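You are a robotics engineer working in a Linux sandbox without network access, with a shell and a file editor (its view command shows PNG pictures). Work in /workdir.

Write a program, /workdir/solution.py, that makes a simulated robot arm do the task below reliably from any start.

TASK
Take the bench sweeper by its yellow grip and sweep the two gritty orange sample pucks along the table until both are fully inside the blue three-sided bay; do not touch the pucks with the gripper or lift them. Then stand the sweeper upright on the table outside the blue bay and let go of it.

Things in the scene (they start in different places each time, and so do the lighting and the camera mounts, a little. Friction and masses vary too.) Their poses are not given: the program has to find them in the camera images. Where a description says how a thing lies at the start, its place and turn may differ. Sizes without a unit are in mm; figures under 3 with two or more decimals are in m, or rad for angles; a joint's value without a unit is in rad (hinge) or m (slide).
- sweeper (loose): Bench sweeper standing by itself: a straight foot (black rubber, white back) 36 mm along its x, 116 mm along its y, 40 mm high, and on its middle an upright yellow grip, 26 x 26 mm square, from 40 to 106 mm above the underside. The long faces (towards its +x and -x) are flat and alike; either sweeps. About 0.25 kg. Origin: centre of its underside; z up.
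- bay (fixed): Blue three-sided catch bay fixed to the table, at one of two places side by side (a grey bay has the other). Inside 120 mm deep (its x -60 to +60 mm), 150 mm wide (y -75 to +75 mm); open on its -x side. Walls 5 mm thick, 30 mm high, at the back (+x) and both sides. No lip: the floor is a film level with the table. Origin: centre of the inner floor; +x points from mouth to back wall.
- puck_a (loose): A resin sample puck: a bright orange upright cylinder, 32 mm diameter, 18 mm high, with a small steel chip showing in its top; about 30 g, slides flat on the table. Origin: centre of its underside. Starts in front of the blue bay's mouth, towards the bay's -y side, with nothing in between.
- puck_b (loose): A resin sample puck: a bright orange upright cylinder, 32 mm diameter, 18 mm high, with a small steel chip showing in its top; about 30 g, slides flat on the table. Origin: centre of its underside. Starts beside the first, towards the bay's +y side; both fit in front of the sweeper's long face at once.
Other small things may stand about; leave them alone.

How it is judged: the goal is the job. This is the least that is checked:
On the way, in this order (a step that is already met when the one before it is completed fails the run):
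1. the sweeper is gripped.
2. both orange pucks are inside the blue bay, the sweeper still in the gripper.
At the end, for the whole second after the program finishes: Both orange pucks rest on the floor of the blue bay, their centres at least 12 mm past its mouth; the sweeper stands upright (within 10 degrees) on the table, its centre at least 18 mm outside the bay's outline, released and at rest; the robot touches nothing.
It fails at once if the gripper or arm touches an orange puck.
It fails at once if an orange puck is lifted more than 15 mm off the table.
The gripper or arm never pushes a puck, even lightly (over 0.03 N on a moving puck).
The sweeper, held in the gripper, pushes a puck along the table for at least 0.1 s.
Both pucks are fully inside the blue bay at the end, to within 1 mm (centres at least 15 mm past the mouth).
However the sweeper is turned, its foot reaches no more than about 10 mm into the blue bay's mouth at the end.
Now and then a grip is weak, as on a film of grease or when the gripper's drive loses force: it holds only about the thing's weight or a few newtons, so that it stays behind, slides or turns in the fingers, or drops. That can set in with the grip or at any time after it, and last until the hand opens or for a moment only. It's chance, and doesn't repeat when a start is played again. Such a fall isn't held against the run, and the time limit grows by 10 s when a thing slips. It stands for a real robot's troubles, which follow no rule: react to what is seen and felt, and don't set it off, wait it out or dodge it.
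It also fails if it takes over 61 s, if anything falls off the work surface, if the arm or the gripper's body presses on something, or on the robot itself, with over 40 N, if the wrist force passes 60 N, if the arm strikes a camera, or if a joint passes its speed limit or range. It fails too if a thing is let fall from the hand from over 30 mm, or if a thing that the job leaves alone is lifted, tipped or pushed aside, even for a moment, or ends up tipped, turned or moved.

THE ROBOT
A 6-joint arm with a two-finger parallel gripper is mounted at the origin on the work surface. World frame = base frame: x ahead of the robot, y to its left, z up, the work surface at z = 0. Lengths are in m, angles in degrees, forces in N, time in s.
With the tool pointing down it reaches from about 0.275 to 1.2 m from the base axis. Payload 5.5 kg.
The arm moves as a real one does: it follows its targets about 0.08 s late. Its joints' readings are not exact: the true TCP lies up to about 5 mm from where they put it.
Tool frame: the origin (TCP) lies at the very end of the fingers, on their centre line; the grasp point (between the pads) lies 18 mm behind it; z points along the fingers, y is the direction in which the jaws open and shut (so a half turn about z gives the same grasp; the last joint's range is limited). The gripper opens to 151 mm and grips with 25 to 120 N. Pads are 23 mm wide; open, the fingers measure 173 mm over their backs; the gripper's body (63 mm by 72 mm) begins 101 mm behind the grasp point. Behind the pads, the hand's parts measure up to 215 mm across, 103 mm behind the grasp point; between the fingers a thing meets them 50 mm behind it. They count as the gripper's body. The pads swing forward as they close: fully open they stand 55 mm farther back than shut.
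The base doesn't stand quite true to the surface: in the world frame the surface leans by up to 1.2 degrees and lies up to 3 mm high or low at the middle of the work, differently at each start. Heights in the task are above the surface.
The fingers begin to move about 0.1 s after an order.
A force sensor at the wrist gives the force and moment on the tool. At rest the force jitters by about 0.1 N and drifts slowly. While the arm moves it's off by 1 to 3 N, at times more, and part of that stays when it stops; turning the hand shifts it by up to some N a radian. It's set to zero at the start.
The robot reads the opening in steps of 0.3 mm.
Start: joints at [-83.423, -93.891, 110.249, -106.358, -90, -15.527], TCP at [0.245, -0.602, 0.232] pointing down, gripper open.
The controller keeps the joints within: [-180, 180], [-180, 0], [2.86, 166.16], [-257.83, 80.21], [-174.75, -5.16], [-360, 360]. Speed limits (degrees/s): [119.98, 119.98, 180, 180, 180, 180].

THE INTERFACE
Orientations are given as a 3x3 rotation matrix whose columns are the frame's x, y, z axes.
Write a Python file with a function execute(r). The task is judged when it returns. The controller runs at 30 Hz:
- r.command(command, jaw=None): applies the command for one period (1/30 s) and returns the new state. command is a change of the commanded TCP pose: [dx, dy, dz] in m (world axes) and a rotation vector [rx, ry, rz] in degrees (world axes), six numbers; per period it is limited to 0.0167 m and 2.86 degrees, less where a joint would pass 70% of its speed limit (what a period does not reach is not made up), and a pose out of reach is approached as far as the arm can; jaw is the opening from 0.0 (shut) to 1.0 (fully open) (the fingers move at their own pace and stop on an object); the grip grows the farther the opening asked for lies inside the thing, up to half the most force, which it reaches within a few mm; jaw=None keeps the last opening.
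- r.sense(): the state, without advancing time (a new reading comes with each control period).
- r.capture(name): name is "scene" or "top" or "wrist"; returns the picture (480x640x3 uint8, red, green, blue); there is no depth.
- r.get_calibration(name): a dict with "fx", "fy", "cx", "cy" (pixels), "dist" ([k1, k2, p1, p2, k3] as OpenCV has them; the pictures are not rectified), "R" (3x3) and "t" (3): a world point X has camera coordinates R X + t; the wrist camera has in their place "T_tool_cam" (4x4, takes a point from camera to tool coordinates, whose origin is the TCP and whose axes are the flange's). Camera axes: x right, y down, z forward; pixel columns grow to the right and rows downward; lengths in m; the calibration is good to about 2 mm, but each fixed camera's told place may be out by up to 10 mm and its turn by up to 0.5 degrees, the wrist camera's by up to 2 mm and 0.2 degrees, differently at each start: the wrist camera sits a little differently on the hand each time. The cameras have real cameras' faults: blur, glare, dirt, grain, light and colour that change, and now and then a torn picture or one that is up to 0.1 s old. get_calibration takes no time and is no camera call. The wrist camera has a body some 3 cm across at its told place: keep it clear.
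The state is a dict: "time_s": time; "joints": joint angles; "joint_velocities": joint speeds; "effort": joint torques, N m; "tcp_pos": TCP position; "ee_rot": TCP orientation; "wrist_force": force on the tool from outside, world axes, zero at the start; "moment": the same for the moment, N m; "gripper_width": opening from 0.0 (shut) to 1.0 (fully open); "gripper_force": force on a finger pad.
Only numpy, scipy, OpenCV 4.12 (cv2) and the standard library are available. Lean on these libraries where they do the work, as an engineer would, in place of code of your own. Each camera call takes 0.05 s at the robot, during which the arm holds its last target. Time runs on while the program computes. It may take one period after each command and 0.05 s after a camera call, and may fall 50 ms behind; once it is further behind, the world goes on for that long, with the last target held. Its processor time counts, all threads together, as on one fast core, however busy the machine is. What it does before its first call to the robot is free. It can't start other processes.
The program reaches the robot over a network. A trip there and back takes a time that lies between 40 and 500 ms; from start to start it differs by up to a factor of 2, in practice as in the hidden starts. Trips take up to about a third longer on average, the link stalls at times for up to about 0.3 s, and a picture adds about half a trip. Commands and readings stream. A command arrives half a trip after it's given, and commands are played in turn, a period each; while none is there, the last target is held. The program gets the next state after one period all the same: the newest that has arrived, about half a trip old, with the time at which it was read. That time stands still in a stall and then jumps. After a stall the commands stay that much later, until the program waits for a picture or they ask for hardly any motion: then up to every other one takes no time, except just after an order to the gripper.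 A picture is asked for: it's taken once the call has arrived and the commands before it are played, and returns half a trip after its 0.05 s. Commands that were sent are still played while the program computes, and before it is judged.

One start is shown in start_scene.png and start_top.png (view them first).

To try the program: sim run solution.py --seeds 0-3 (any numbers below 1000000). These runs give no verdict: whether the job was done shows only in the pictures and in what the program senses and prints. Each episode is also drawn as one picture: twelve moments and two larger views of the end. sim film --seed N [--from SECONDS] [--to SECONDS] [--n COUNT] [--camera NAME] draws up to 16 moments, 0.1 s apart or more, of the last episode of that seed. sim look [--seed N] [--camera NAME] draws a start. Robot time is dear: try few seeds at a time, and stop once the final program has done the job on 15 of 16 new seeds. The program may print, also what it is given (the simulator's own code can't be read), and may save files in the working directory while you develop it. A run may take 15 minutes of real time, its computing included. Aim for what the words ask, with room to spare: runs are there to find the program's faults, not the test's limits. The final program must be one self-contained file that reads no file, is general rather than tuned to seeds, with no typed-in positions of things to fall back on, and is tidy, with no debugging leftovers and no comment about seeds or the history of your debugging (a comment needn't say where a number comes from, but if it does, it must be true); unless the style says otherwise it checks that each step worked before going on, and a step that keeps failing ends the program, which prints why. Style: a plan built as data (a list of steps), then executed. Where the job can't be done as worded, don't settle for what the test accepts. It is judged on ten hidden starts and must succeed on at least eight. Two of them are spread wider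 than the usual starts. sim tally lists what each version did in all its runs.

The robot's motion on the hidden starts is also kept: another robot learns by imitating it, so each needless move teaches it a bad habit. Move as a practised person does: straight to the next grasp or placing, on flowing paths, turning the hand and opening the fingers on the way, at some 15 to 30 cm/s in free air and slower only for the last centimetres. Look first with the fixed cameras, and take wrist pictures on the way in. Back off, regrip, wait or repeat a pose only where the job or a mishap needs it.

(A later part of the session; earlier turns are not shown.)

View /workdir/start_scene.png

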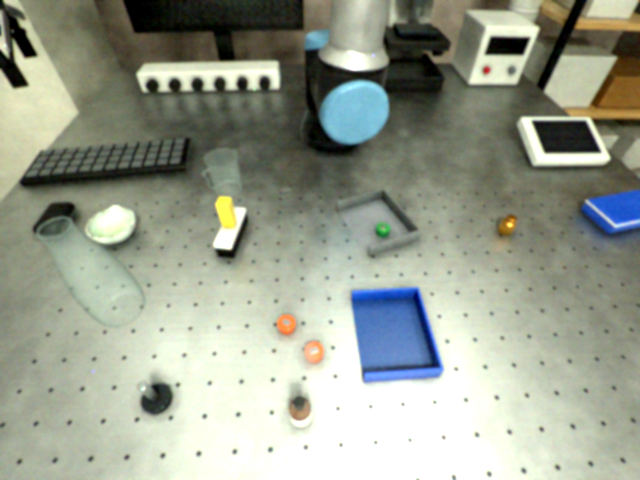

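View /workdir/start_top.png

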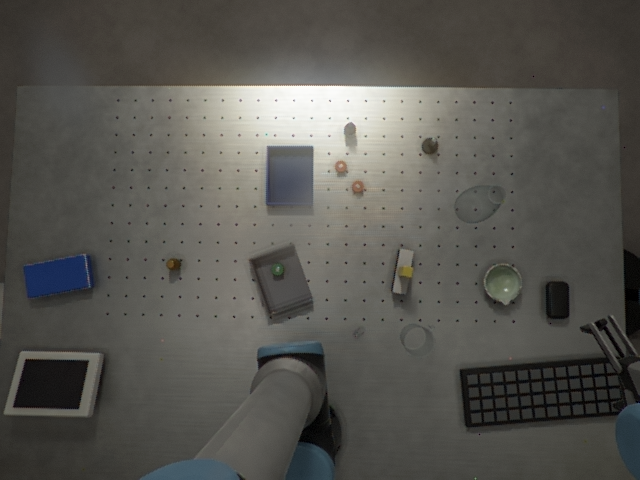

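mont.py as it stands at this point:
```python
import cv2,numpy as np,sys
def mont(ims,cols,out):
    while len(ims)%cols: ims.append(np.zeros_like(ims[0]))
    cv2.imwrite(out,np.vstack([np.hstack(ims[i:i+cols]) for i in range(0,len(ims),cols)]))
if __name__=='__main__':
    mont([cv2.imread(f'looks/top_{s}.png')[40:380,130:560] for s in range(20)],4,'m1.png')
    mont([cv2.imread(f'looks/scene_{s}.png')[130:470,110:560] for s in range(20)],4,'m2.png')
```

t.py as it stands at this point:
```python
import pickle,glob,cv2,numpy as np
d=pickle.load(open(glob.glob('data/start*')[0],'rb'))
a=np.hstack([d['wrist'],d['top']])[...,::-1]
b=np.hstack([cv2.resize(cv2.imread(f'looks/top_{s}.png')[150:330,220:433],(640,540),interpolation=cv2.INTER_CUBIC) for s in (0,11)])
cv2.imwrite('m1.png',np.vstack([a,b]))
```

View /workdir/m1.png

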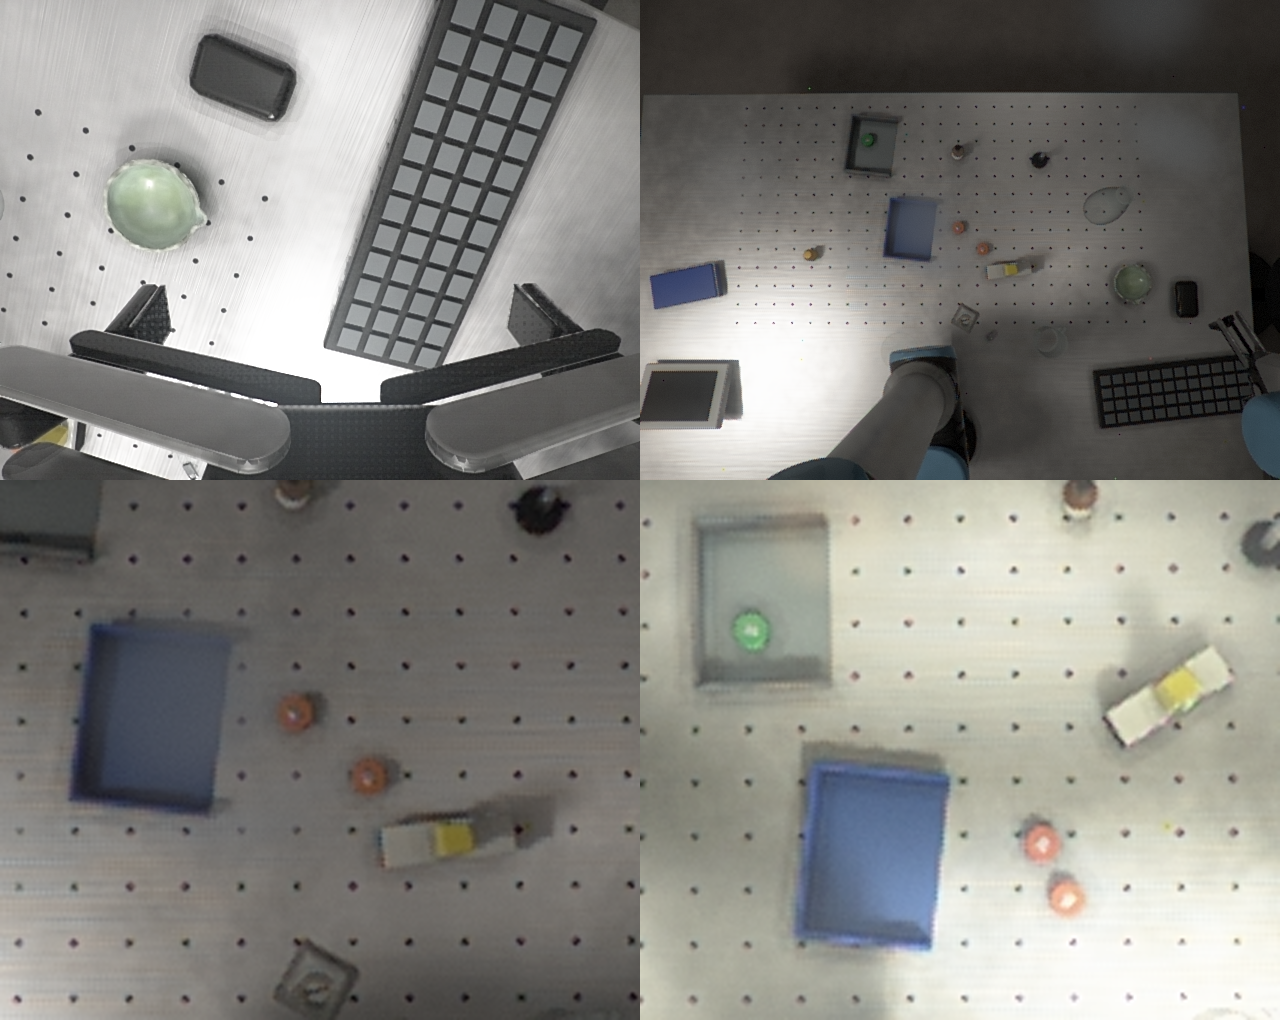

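```bash
cd /workdir; cat > t.py <<'E'
import pickle,glob,cv2,numpy as np
from mont import mont
def cues(img):
    f=cv2.GaussianBlur(img.astype(np.float32),(0,0),0.8)
    s=f[::4,::4].reshape(-1,3); l=s.mean(1); s=s[(l>np.percentile(l,40))&(s.max(1)<245)]
    f=f/np.median(s/s.mean(1,keepdims=True),0)
    r,g,b=cv2.split(f); n=f.max(2)+25
    return (b-(r+g)/2)/n,(np.minimum(r,g)-b-0.5*np.abs(r-g))/n,(r-g-0.5*np.abs(g-b))/n
for cam,sl,out in (('top',np.s_[60:360,130:560],'m1.png'),('scene',np.s_[150:450,110:540],'m2.png')):
    ims=[]
    for s in range(24):
        im=cv2.imread(f'looks/{cam}_{s}.png')[...,::-1]
        B,Y,O=cues(im)
        ims.append(np.clip(np.dstack([B,Y,O])*700,0,255).astype(np.uint8)[sl])
    mont(ims,4,out)
E
python3 t.py
```

View /workdir/m1.png

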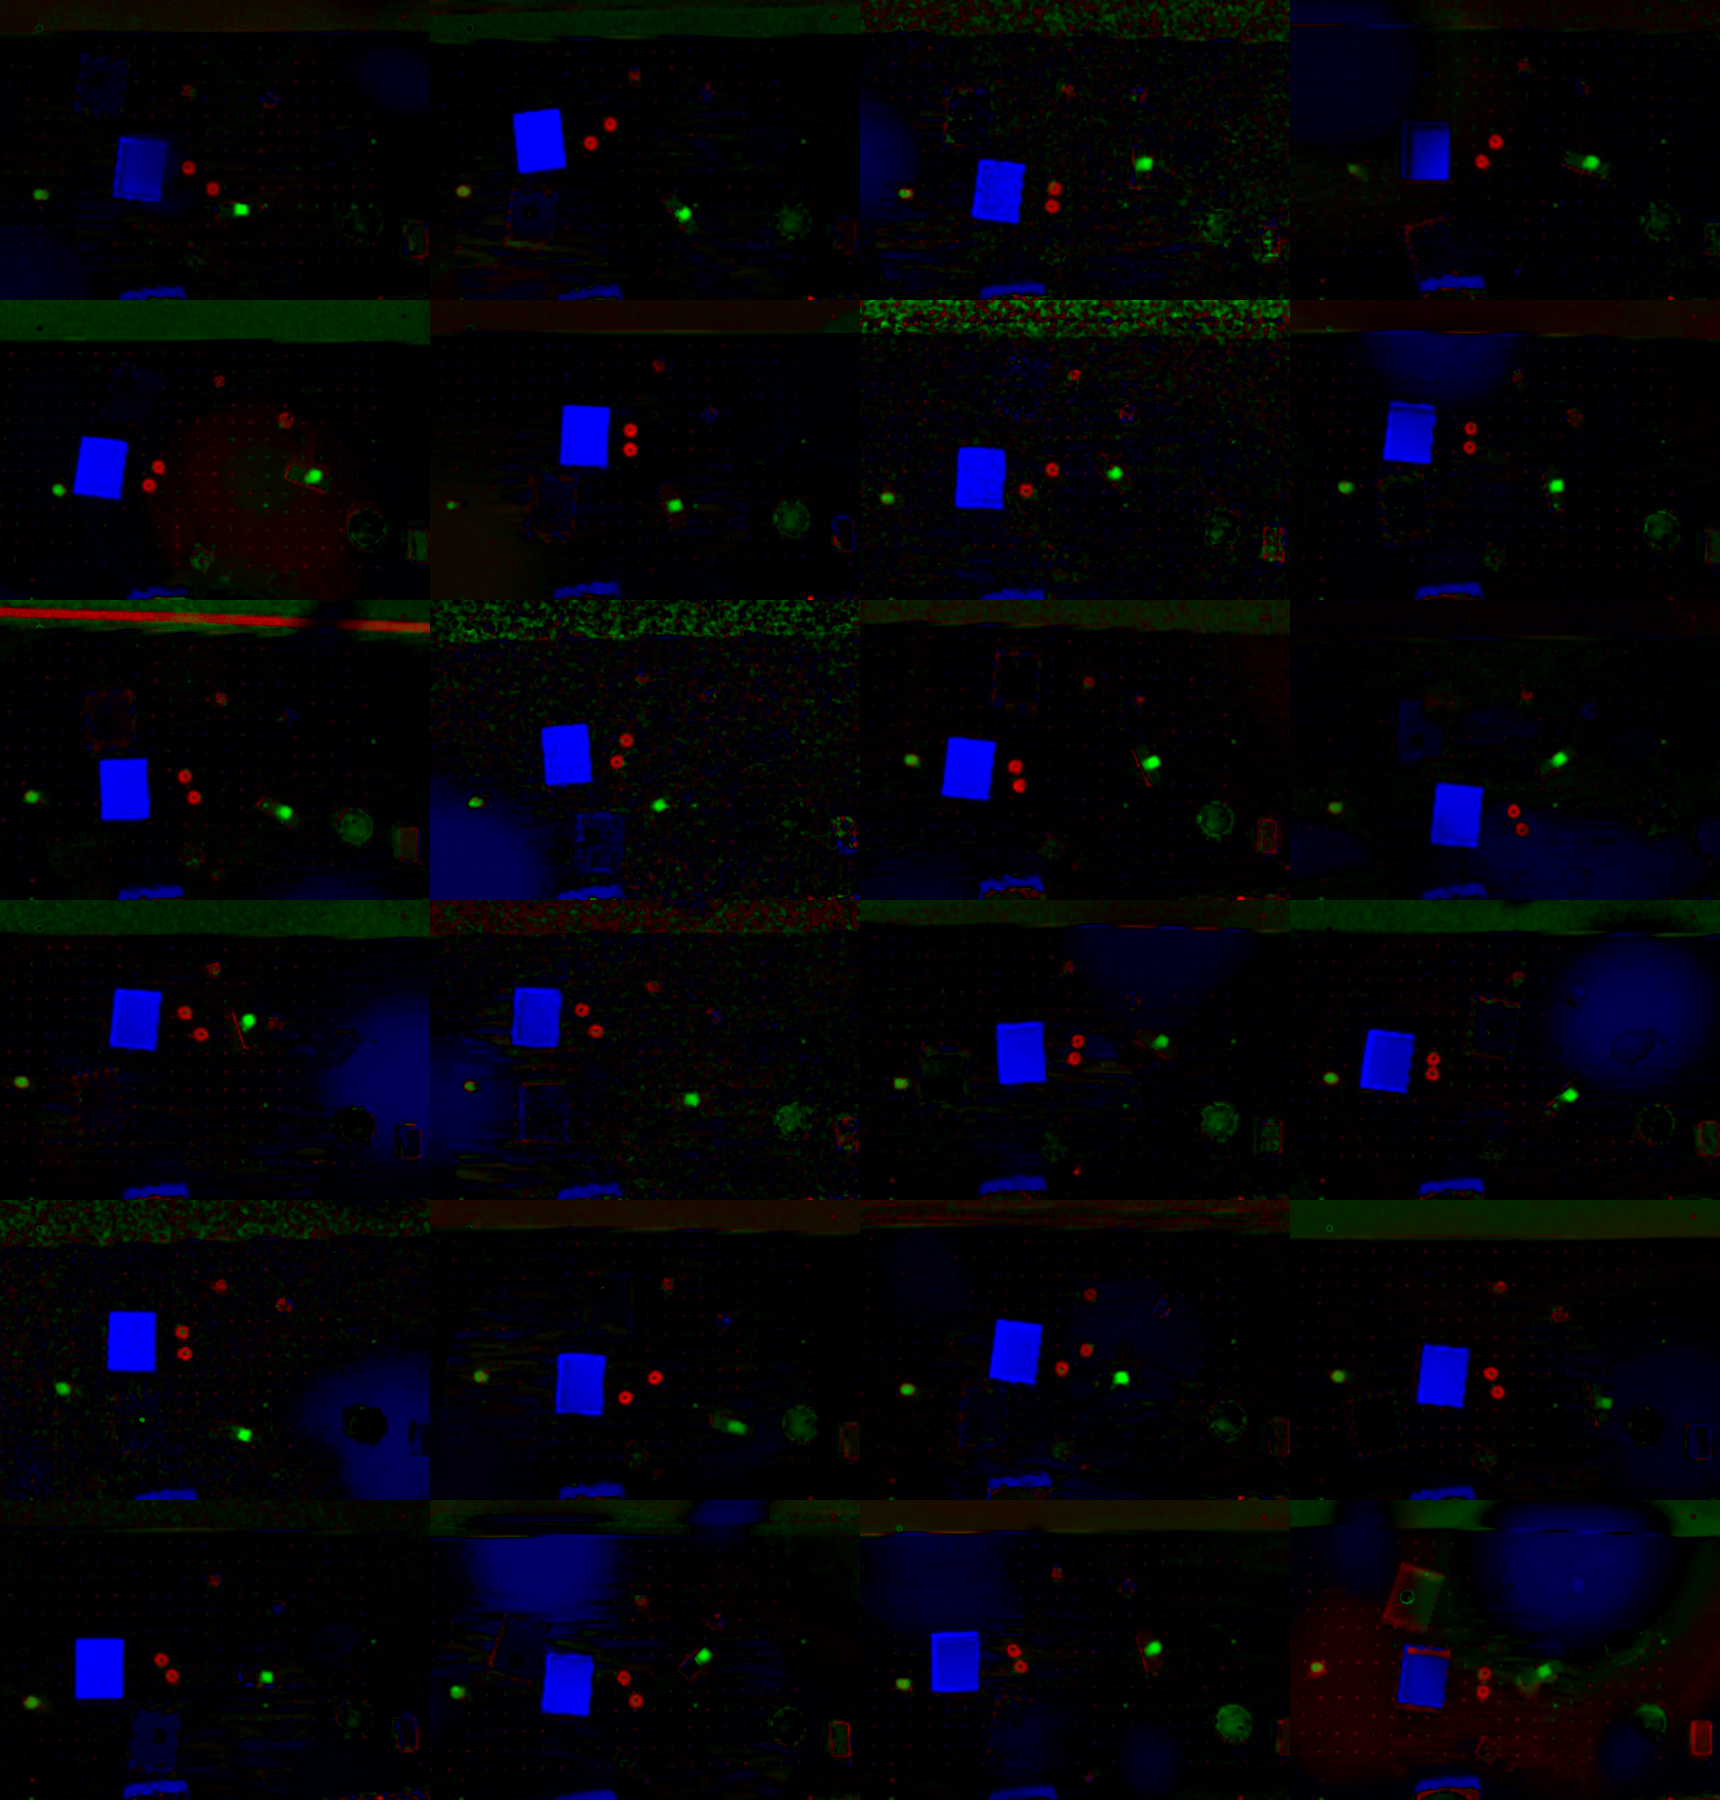

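```bash
cd /workdir; cat > vis0.py <<'E'
import numpy as np, cv2
from scipy import ndimage as ndi
from scipy.optimize import minimize
def pose(x,y,z,yaw):
    c,s=np.cos(yaw),np.sin(yaw)
    return np.array([[c,-s,0,x],[s,c,0,y],[0,0,1,z],[0,0,0,1.]])
def apply(T,p): return np.asarray(p)@T[:3,:3].T+T[:3,3]
def box(x,y,z): return np.array([(a,b,c) for a in x for b in y for c in z])
GRIP=box((-.013,.013),(-.013,.013),(.04,.106))
FOOT=box((-.018,.018),(-.058,.058),(0,.04))
class View:
    def __init__(s,img,cal,T=None):
        s.K=np.array([[cal['fx'],0,cal['cx']],[0,cal['fy'],cal['cy']],[0,0,1]]); s.dist=np.asarray(cal['dist'],float)
        if T is None:
            s.T=np.eye(4); s.T[:3,:3]=cal['R']; s.T[:3,3]=cal['t']
        else: s.T=np.linalg.inv(T@cal['T_tool_cam'])
        s.img=img
        f=cv2.GaussianBlur(img.astype(np.float32),(0,0),0.8); s.f=f
        small=cv2.resize(img,(80,60),interpolation=cv2.INTER_AREA).astype(np.float32)+4
        tint=cv2.medianBlur(np.clip(128*small/small.mean(2,keepdims=True),0,255).astype(np.uint8),31)
        r,g,b=cv2.split(f*128/cv2.resize(tint.astype(np.float32),(640,480)))
        n=np.maximum(np.maximum(r,g),b)+25
        s.blue=(b-(r+g)/2)/n; s.yellow=(np.minimum(r,g)-b-.5*abs(r-g))/n; s.orange=(r-g-.5*abs(g-b))/n
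        s.log=np.log(f.mean(2)+20)
    def project(s,p):
        return cv2.projectPoints(apply(s.T,p).reshape(-1,3),np.zeros(3),np.zeros(3),s.K,s.dist)[0].reshape(-1,2)
    def lift(s,uv,z):
        n=cv2.undistortPoints(np.asarray(uv,float).reshape(-1,1,2),s.K,s.dist).reshape(-1,2)
        W=np.linalg.inv(s.T); d=np.c_[n,np.ones(len(n))]@W[:3,:3].T
        return W[:3,3]+d*((z-W[2,3])/d[:,2:])
def blobs(v,cue,thr,z):
    out=[]
    for c in cv2.findContours((cue>thr).astype(np.uint8),cv2.RETR_EXTERNAL,cv2.CHAIN_APPROX_NONE)[0]:
        if len(c)<12: continue
        p=v.lift(c[:,0],z)[:,:2].astype(np.float32); 
        (x,y),(w,h),a=cv2.minAreaRect(p*1000)
        if w>h: w,h,a=h,w,a+90
        out.append((x/1000,y/1000,w/1000,h/1000,np.radians(a),cv2.contourArea(p*1000)/(w*h+1e-6)))
    return out
def foot_score(v,T):
    t=np.r_[np.linspace(-.055,-.018,8),np.linspace(.018,.055,8)]; u=np.linspace(-.014,.014,5)
    P=np.array([(sx*.018,y,.04) for sx in(-1,1) for y in t]+[(x,sy*.058,.04) for sy in(-1,1) for x in u])
    N=np.array([(sx,0,0) for sx in(-1,1) for y in t]+[(0,sy,0) for sy in(-1,1) for x in u])*.004
    a=v.project(apply(T,P-N)); b=v.project(apply(T,P+N))
    d=ndi.map_coordinates(v.log,a.T[::-1],order=1,mode='nearest')-ndi.map_coordinates(v.log,b.T[::-1],order=1,mode='nearest')
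    return np.mean(np.tanh(np.where(d>0,d,-.3*d)/.25))
def coarse(top):
    B=[b for b in blobs(top,top.blue,.12,.015) if .1<b[2]<.16 and .135<b[3]<.19]
    b=min(B,key=lambda b:abs(b[2]-.128)+abs(b[3]-.163))
    O=[o for o in blobs(top,top.orange,.12,.014) if .022<o[2] and o[3]<.05]
    O=sorted(O,key=lambda o:abs(-(o[0]-b[0])*np.sin(b[4])+(o[1]-b[1])*np.cos(b[4]))*3+np.hypot(o[0]-b[0],o[1]-b[1]))[:2]
    P=np.array(O)[:,:2]; yaw=b[4]
    if (P.mean(0)-b[:2])@[np.cos(yaw),np.sin(yaw)]>0: yaw+=np.pi
    S=[]
    for y in blobs(top,top.yellow,.12,.09):
        if .018<y[2] and y[3]<.07 and .2<y[0]<1:
            sc,a=max((foot_score(top,pose(y[0],y[1],0,a)),a) for a in np.radians(np.arange(0,180,4)))
            S.append((sc,y[0],y[1],a))
    return (b[0],b[1],yaw%(2*np.pi)),P,sorted(S)[::-1]
if __name__=='__main__':
    import pickle,glob
    from mont import mont
    d=pickle.load(open(sorted(glob.glob('data/start*'))[0],'rb')); ims=[]
    np.set_printoptions(precision=3,suppress=True,linewidth=200)
    for s in range(24):
        im=cv2.imread(f'looks/top_{s}.png'); v=View(im[...,::-1],d['top_cal'])
        try: b,P,S=coarse(v)
        except Exception as e: print(s,e); continue
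        T=pose(b[0],b[1],0,b[2])
        print(s,np.array(b[:2]),round(np.degrees(b[2])),(apply(np.linalg.inv(T),np.c_[P,[0,0]])[:,:2].ravel()*1000).round(),np.array(S).ravel())
        cv2.polylines(im,[v.project(apply(pose(S[0][1],S[0][2],0,S[0][3]),FOOT[[1,3,7,5]])).round().astype(int)],True,(0,0,255))
        ims.append(im[80:340,200:520])
    mont(ims,6,'m1.png')
E
python3 vis0.py
```

View /workdir/m1.png

```text
0 [0.56  0.084] 83 [-133.  -18. -203.   32.] [ 0.437  0.446 -0.182  0.14 ]
1 [0.64  0.167] 97 [-140.   24. -198.  -20.] [ 0.496  0.433 -0.213  2.164]
2 [0.501 0.087] 82 [-150.   24. -152.  -24.] [ 0.91   0.561 -0.293  1.466]
3 [-0.037 -0.015] 180 [-614.   40. -668.   77.] [ 0.702  0.563 -0.335  2.793]
4 [0.566 0.19 ] 82 [-157.  -20. -138.   32.] [ 0.665  0.529 -0.366  2.793  0.246  0.5    0.281  1.187]
5 [0.65  0.043] 87 [-124.  -23. -125.   32.] [ 0.882  0.456 -0.191  1.885]
6 [0.536 0.135] 87 [-124.   29. -192.  -30.] [ 0.591  0.536 -0.218  2.374  0.13   0.481  0.362  1.536]
7 [0.661 0.139] 84 [-166.  -24. -167.   26.] [ 0.713  0.505 -0.246  1.745  0.122  0.507  0.289  2.653]
8 [0.506 0.125] 93 [-164.  -23. -186.   34.] [ 0.427  0.438 -0.289  2.583  0.126  0.485  0.349  2.025]
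9 [0.6   0.093] 95 [-167.  -21. -133.   33.] [ 0.71   0.457 -0.152  0.559  0.134  0.469  0.314  0.07 ]
10 [0.563 0.168] 83 [-125.  -17. -141.   34.] [ 0.586  0.563 -0.311  1.955  0.114  0.578  0.302  1.396]
11 [0.435 0.011] 84 [-151.  -26. -176.   19.] [ 0.679  0.571 -0.255  0.559]
12 [0.698 0.097] 84 [-134.  -30. -184.   26.] [ 0.62   0.67  -0.204  1.885]
13 [0.705 0.177] 87 [-125.  -26. -166.   31.] [ 0.553  0.47  -0.234  0.14 ]
14 [0.604 0.026] 93 [-157.  -21. -143.   26.] [ 0.456  0.619 -0.338  2.583  0.408  0.518  0.326  1.536]
15 too many indices for array: array is 1-dimensional, but 2 were indexed
16 [0.637 0.106] 89 [-137.  -24. -146.   35.] [ 0.453  0.383 -0.187  2.793  0.13   0.503  0.269  1.955]
17 [0.52  0.056] 87 [-125.   31. -202.  -27.] [ 0.481  0.401 -0.343  2.862  0.178  0.535  0.301  0.279]
18 [0.607 0.04 ] 82 [-130.   32. -190.  -28.] [ 0.595  0.527 -0.234  0.14   0.115  0.502  0.309  0.209]
19 [0.542 0.048] 83 [-128.  -20. -152.   29.] [ 0.498  0.461 -0.37   1.745  0.165  0.537  0.307  1.466]
20 [0.563 0.194] 90 [-170.  -20. -199.   24.] [ 0.439  0.527 -0.248  3.002  0.105  0.469  0.348  0.489]
21 [0.52  0.089] 85 [-150.  -27. -187.   33.] [ 0.689  0.579 -0.265  0.768  0.103  0.496  0.363  0.838]
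22 [0.582 0.205] 91 [-178.   19. -160.  -25.] [ 0.832  0.6   -0.316  1.815  0.194  0.515  0.32   2.862]
23 [0.542 0.1  ] 83 [-164.  -24. -165.   27.] [ 0.306  0.542 -0.215  0.349]
```

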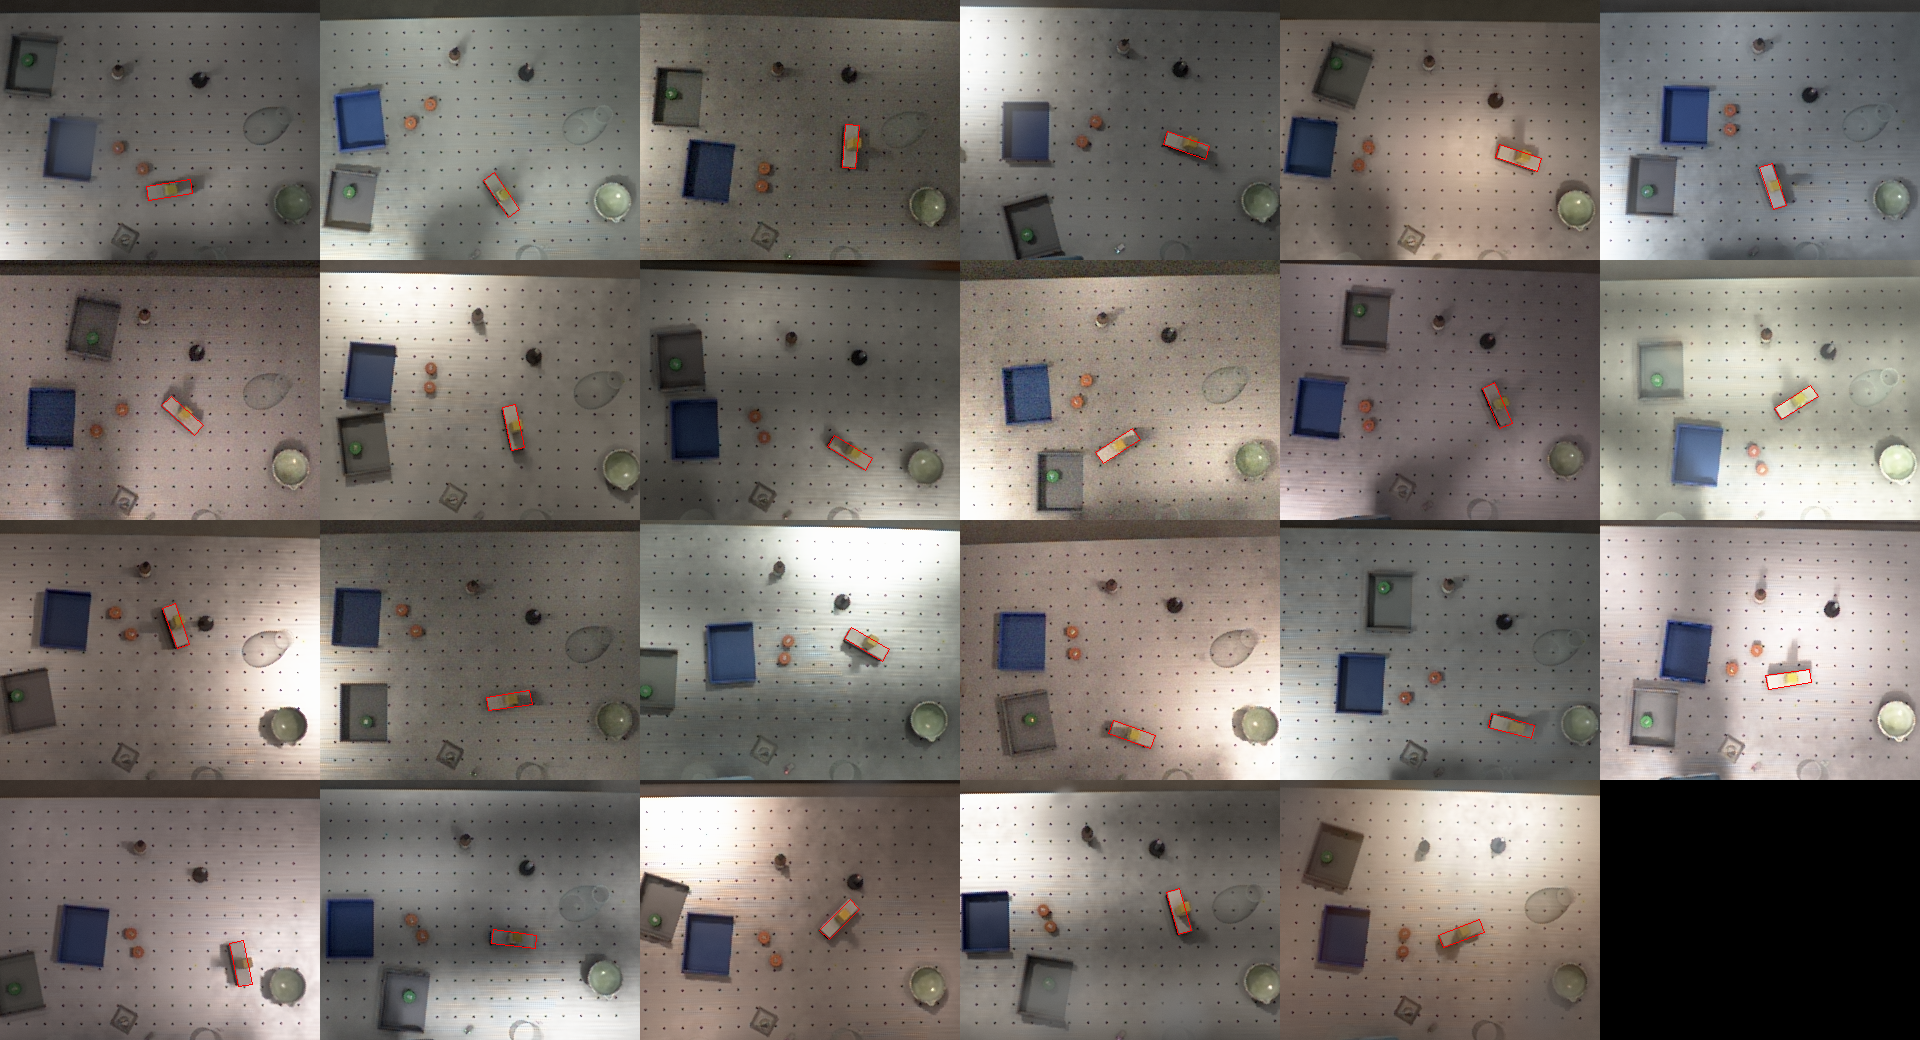

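```bash
cd /workdir; (sed '/^if __name__/,$d' vis0.py; cat <<'E'
import pickle,time
from scipy.spatial.transform import Rotation as Rot
def execute(r):
    log=[];pics=[]
    s=r.sense(); cur=np.r_[s['tcp_pos'],np.arctan2(s['ee_rot'][1,0],s['ee_rot'][0,0])]
    def cap(n):
        a=r.sense(); im=r.capture(n); b=r.sense(); pics.append(dict(name=n,img=im,cal=r.get_calibration(n),s0=a,s=b,cmd=cur.copy(),k=len(log))); return View(im,r.get_calibration(n)) if n!='wrist' else None
    def move(t,jaw=None,v=.25):
        nonlocal cur
        t=np.array(t); d=t-cur; n=int(30*max(np.linalg.norm(d[:3])/v*1.5,abs(d[3])/1.4*1.5,.5)); a=cur.copy()
        for i in range(1,n+1):
            u=i/n; p=a+d*(3*u*u-2*u**3); e=p-cur; cur=p
            s=r.command([*e[:3],0,0,np.degrees(e[3])],jaw); log.append((cur.copy(),s))
    top=cap('top'); cap('scene')
    b,P,S=coarse(top); _,x,y,a=S[0]
    yaw=(a+np.pi/2+np.pi/2)%np.pi-np.pi/2
    move([x,y,.20,yaw],.5); cap('wrist'); cap('wrist')
    move([x,y,.135,yaw],.5); cap('wrist')
    move([x-.03*np.cos(yaw),y-.03*np.sin(yaw),.135,yaw],.5); cap('wrist')
    q=apply(pose(b[0],b[1],0,b[2]),[-.24,0,0])
    move([q[0],q[1],.135,b[2]-np.pi/2],.17); cap('wrist'); cap('top'); cap('scene')
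    q=apply(pose(b[0],b[1],0,b[2]),[-.06,0,0])
    move([q[0],q[1],.07,b[2]-np.pi/2],.17); cap('wrist'); cap('top'); cap('scene')
    pickle.dump((log,pics),open(f'data/ex_{time.time():.0f}.pkl','wb'))
E
) > ex.py; sim run ex.py --seeds 0-1; ls data pics
cat > t.py <<'E'
import pickle,glob,cv2,numpy as np
from mont import mont
np.set_printoptions(precision=4,suppress=True,linewidth=200)
for f,o in zip(sorted(glob.glob('data/ex_*')),('m1.png','m2.png')):
    log,pics=pickle.load(open(f,'rb'))
    for p in pics: print(p['name'],p['s0']['time_s'],p['s']['time_s'],p['s']['tcp_pos']-p['cmd'][:3],p['s']['wrist_force'],p['s']['gripper_width'])
    mont([p['img'][...,::-1] for i,p in enumerate(pics) if i not in (0,1,3)],3,o)
E
python3 t.py
```

View /workdir/m1.png

```text
seed 0: ran (10.27 s)
  peaks (forces smoothed over 0.04 s; joint_speed as a share of its limit): {'wrist_N': 1.94, 'joint_speed': 0.41}
seed 1: ran (11.03 s)
  peaks (forces smoothed over 0.04 s; joint_speed as a share of its limit): {'wrist_N': 2.31, 'joint_speed': 0.27}
seed 0 drawn, picture: /workdir/pics/film_3_0.png
seed 1 drawn, picture: /workdir/pics/film_3_1.png
2 run
data:
ex_1799213479.pkl
start_1799213200.500.pkl

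pics:
film_3_0.png
film_3_1.png
look_56.png
top 0.0 0.1833 [0. 0. 0.] [0.0509 0.0401 0.0737] 0.9995888594164458
scene 0.1833 0.3833 [ 0. -0.  0.] [ 0.0493  0.0816 -0.0645] 0.9995888594164458
wrist 3.075 3.3583 [-0.  0.  0.] [-0.1337  1.47   -0.0606] 0.4997944297082229
wrist 3.3583 3.6167 [0. 0. 0.] [ 0.1244  1.3909 -0.0085] 0.4997944297082229
wrist 4.1167 4.3833 [-0.0003  0.0003 -0.0001] [-0.0138  1.511  -0.6384] 0.4997944297082229
wrist 4.9 5.1833 [0.0001 0.     0.    ] [0.0282 1.4816 0.3638] 0.4997944297082229
wrist 7.0 7.3 [-0.  0. -0.] [ 0.1819  0.843  -0.1364] 0.17003315649867376
top 7.3 7.5417 [ 0.  0. -0.] [0.0707 0.7906 0.0048] 0.17003315649867376
scene 7.5417 7.8083 [-0.  0.  0.] [ 0.214   0.9201 -0.022 ] 0.17003315649867376
wrist 8.925 9.175 [-0.0002 -0.     -0.0001] [0.4561 1.0014 0.0626] 0.17003315649867376
top 9.175 9.4167 [-0.  0. -0.] [0.3198 0.8608 0.2285] 0.17003315649867376
scene 9.4167 9.6667 [-0.  0.  0.] [0.3803 0.8889 0.1165] 0.17003315649867376
```

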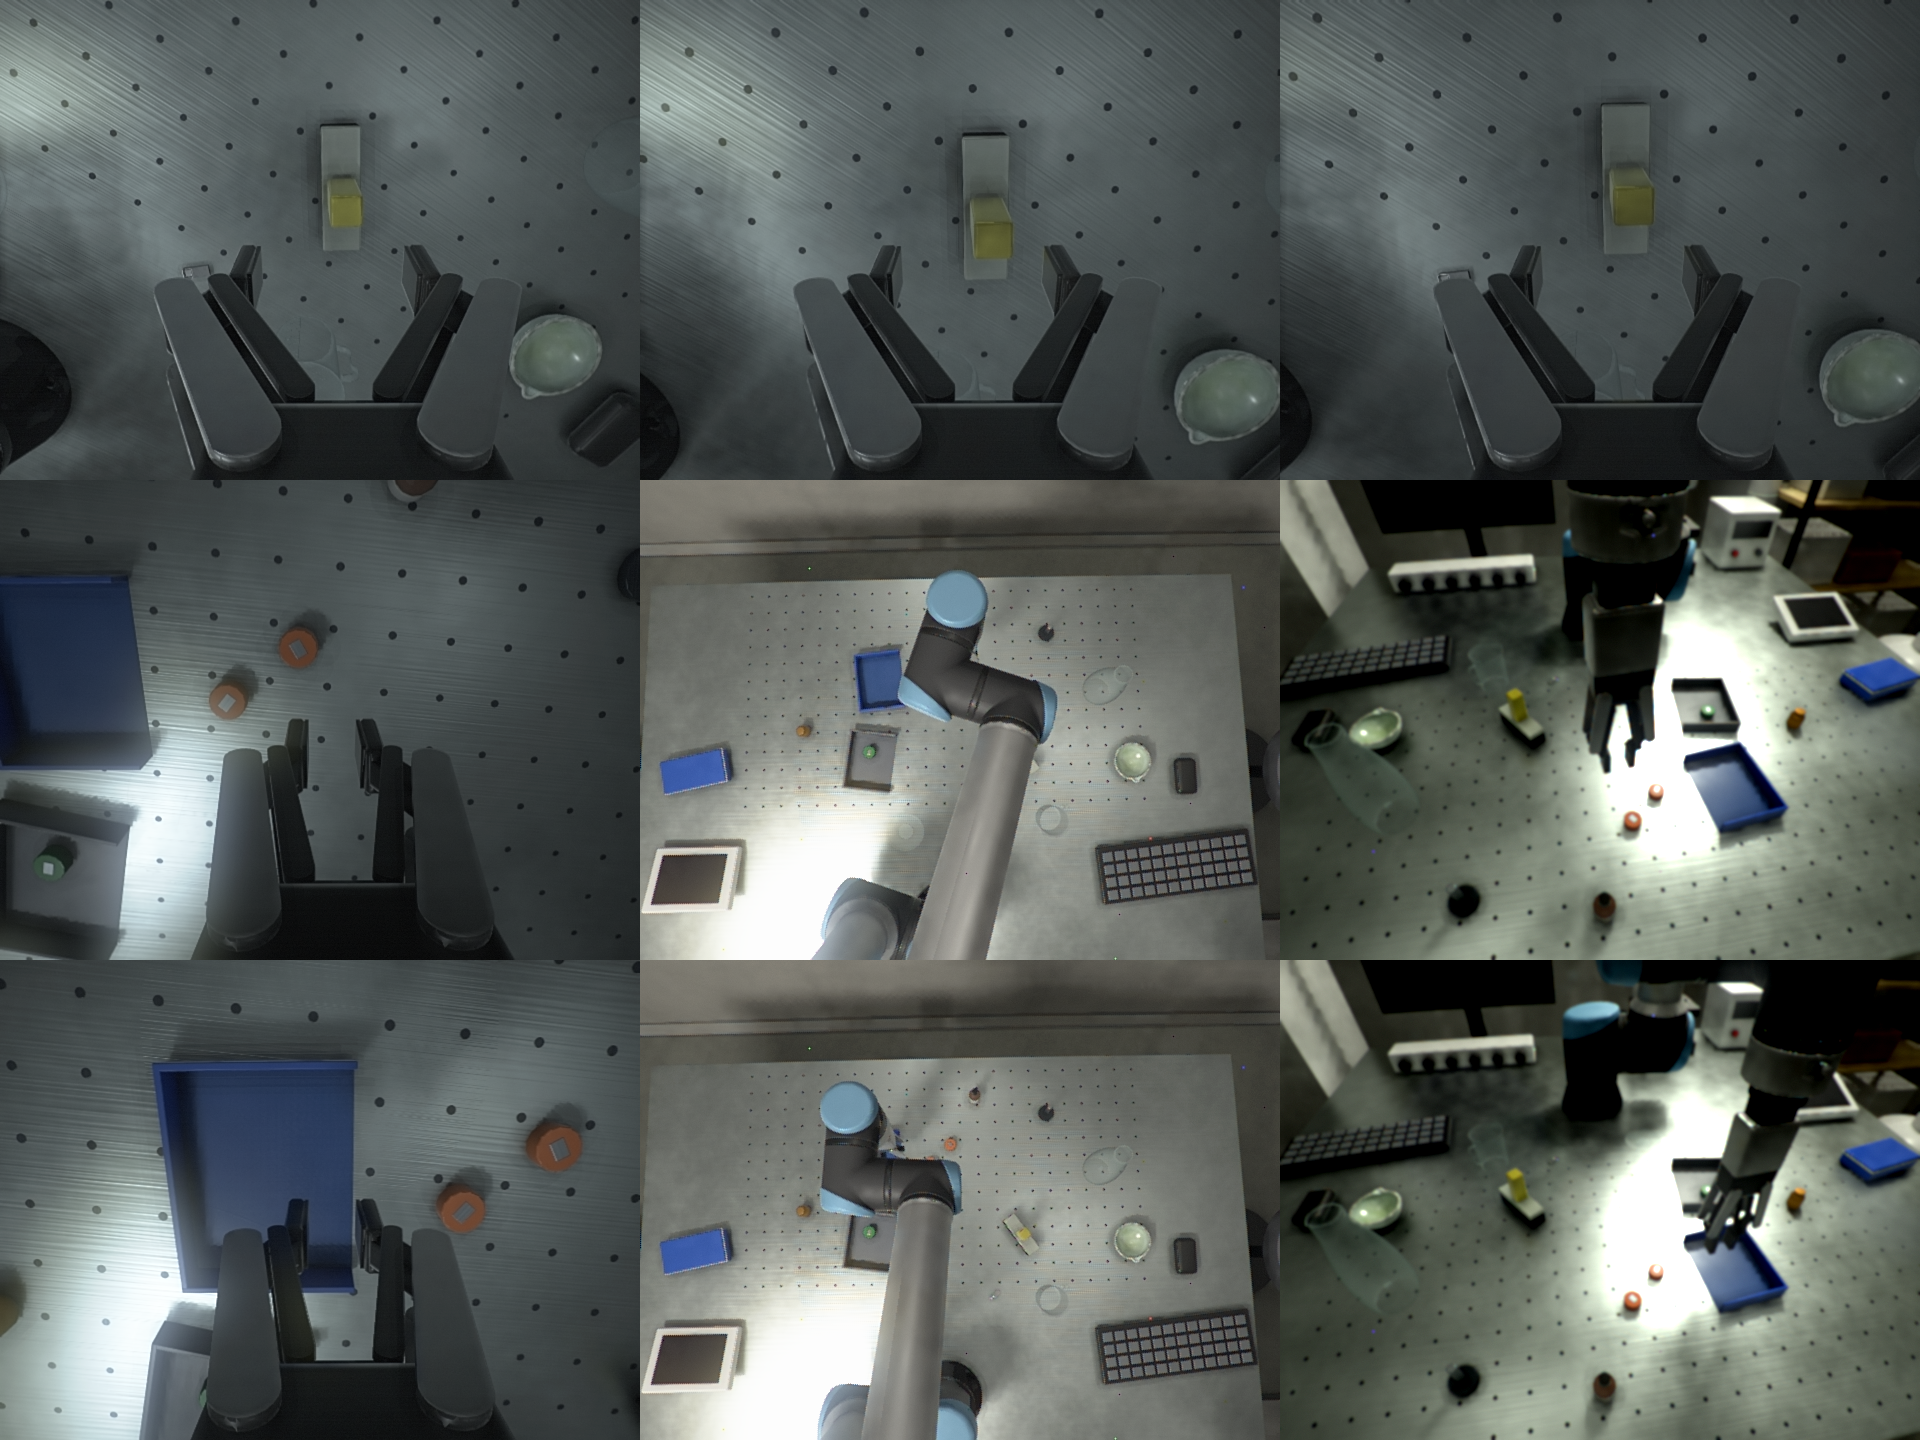

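```bash
cd /workdir; cat > t.py <<'E'
import pickle,glob,cv2,numpy as np,time
from vis0 import *
from scipy.optimize import least_squares
np.set_printoptions(precision=4,suppress=True,linewidth=200)
log,pics=pickle.load(open(sorted(glob.glob('data/ex_*'))[0],'rb'))
def holes(v,sig):
    g=np.log(v.img.astype(np.float32).mean(2)+10)
    d=cv2.GaussianBlur(g,(0,0),sig*2)-cv2.GaussianBlur(g,(0,0),sig)
    dx=cv2.Sobel(d,-1,2,0); dy=cv2.Sobel(d,-1,0,2); dxy=cv2.Sobel(d,-1,1,1)
    pk=(d==cv2.dilate(d,np.ones((9,9))))&(d>.05)&((dx+dy)**2<4.6*(dx*dy-dxy**2))
    y,x=np.nonzero(pk[3:-3,3:-3]); y+=3;x+=3
    ox=.5*(d[y,x-1]-d[y,x+1])/(d[y,x-1]-2*d[y,x]+d[y,x+1]); oy=.5*(d[y-1,x]-d[y+1,x])/(d[y-1,x]-2*d[y,x]+d[y+1,x])
    return np.c_[x+ox,y+oy]
for p in pics:
    if p['name']=='scene': continue
    T=np.eye(4);T[:3,:3]=p['s']['ee_rot'];T[:3,3]=p['s']['tcp_pos']
    v=View(p['img'],p['cal'],T if p['name']=='wrist' else None)
    t=time.time(); uv=holes(v,2.5 if p['name']=='wrist' else 1); P=v.lift(uv,0)[:,:2]
    best=max((abs(np.exp(2j*np.pi*(P@[np.cos(a),np.sin(a)])/k).sum())+abs(np.exp(2j*np.pi*(P@[-np.sin(a),np.cos(a)])/k).sum()),k,a) for k in np.arange(.04,.06,.0005) for a in np.radians(np.arange(-10,10,.5)))
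    _,k,a=best; Q=P@np.array([[np.cos(a),-np.sin(a)],[np.sin(a),np.cos(a)]])/k
    ph=np.angle(np.exp(2j*np.pi*Q).sum(0))/2/np.pi; I=np.round(Q-ph); ok=np.abs(Q-ph-I).max(1)<.15
    O=np.c_[(I+ph)*.05,np.zeros(len(I))]
    for th in (3,1.5,1):
        _,rv,tv=cv2.solvePnP(O[ok],uv[ok],v.K,v.dist); e=np.linalg.norm(cv2.projectPoints(O,rv,tv,v.K,v.dist)[0][:,0]-uv,axis=1); ok=e<th
    C=np.eye(4);C[:3,:3]=cv2.Rodrigues(rv)[0];C[:3,3]=tv[:,0]; W=np.linalg.inv(v.T)@C
    n=W[:3,2]; h=lambda x,y:W[2,3]-(n[0]*(x-W[0,3])+n[1]*(y-W[1,3]))/n[2]
    print(p['name'],len(uv),ok.sum(),round(k,4),round(np.degrees(a),1),ph,'rms',e[ok].mean().round(2),'tilt',np.degrees(n[:2]),'h',round(h(.55,-.1)*1000,1),round(h(*T[:2,3])*1000,1),T[:3,3])
E
python3 t.py
```

```text
top 300 270 0.0495 0.0 [-0.0429  0.2877] rms 0.13 tilt [ 1.1114 -0.4248] h -5.3 -3.1 [ 0.2446 -0.6022  0.232 ]
wrist 77 67 0.05 0.5 [-0.1753 -0.0205] rms 0.19 tilt [1.5549 0.0846] h -3.6 -0.0 [ 0.4226 -0.1946  0.2   ]
wrist 81 68 0.05 0.5 [-0.1864 -0.0454] rms 0.08 tilt [1.5171 0.0321] h -3.6 -0.1 [ 0.4226 -0.1946  0.2   ]
wrist 61 53 0.0495 0.5 [-0.0794 -0.0817] rms 0.11 tilt [1.8238 0.2223] h -9.0 -4.5 [ 0.4223 -0.1943  0.1349]
wrist 57 48 0.05 0.5 [-0.2791 -0.1156] rms 0.32 tilt [ 1.3778 -0.035 ] h -3.7 -0.1 [ 0.3978 -0.2114  0.135 ]
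wrist 83 65 0.05 0.5 [-0.1168 -0.1058] rms 0.26 tilt [1.5235 0.135 ] h -0.8 -3.8 [ 0.6595 -0.0502  0.135 ]
top 237 209 0.05 0.0 [-0.1664  0.2839] rms 0.13 tilt [ 1.1093 -0.4092] h -5.3 -7.1 [ 0.6595 -0.0502  0.135 ]
wrist 63 40 0.05 0.5 [-0.068  -0.0998] rms 0.45 tilt [1.4501 0.4392] h -0.4 -4.5 [0.6406 0.1288 0.0699]
top 260 226 0.05 0.0 [-0.1679  0.2892] rms 0.13 tilt [ 1.1254 -0.4082] h -5.3 -5.4 [0.6407 0.1288 0.07  ]
```

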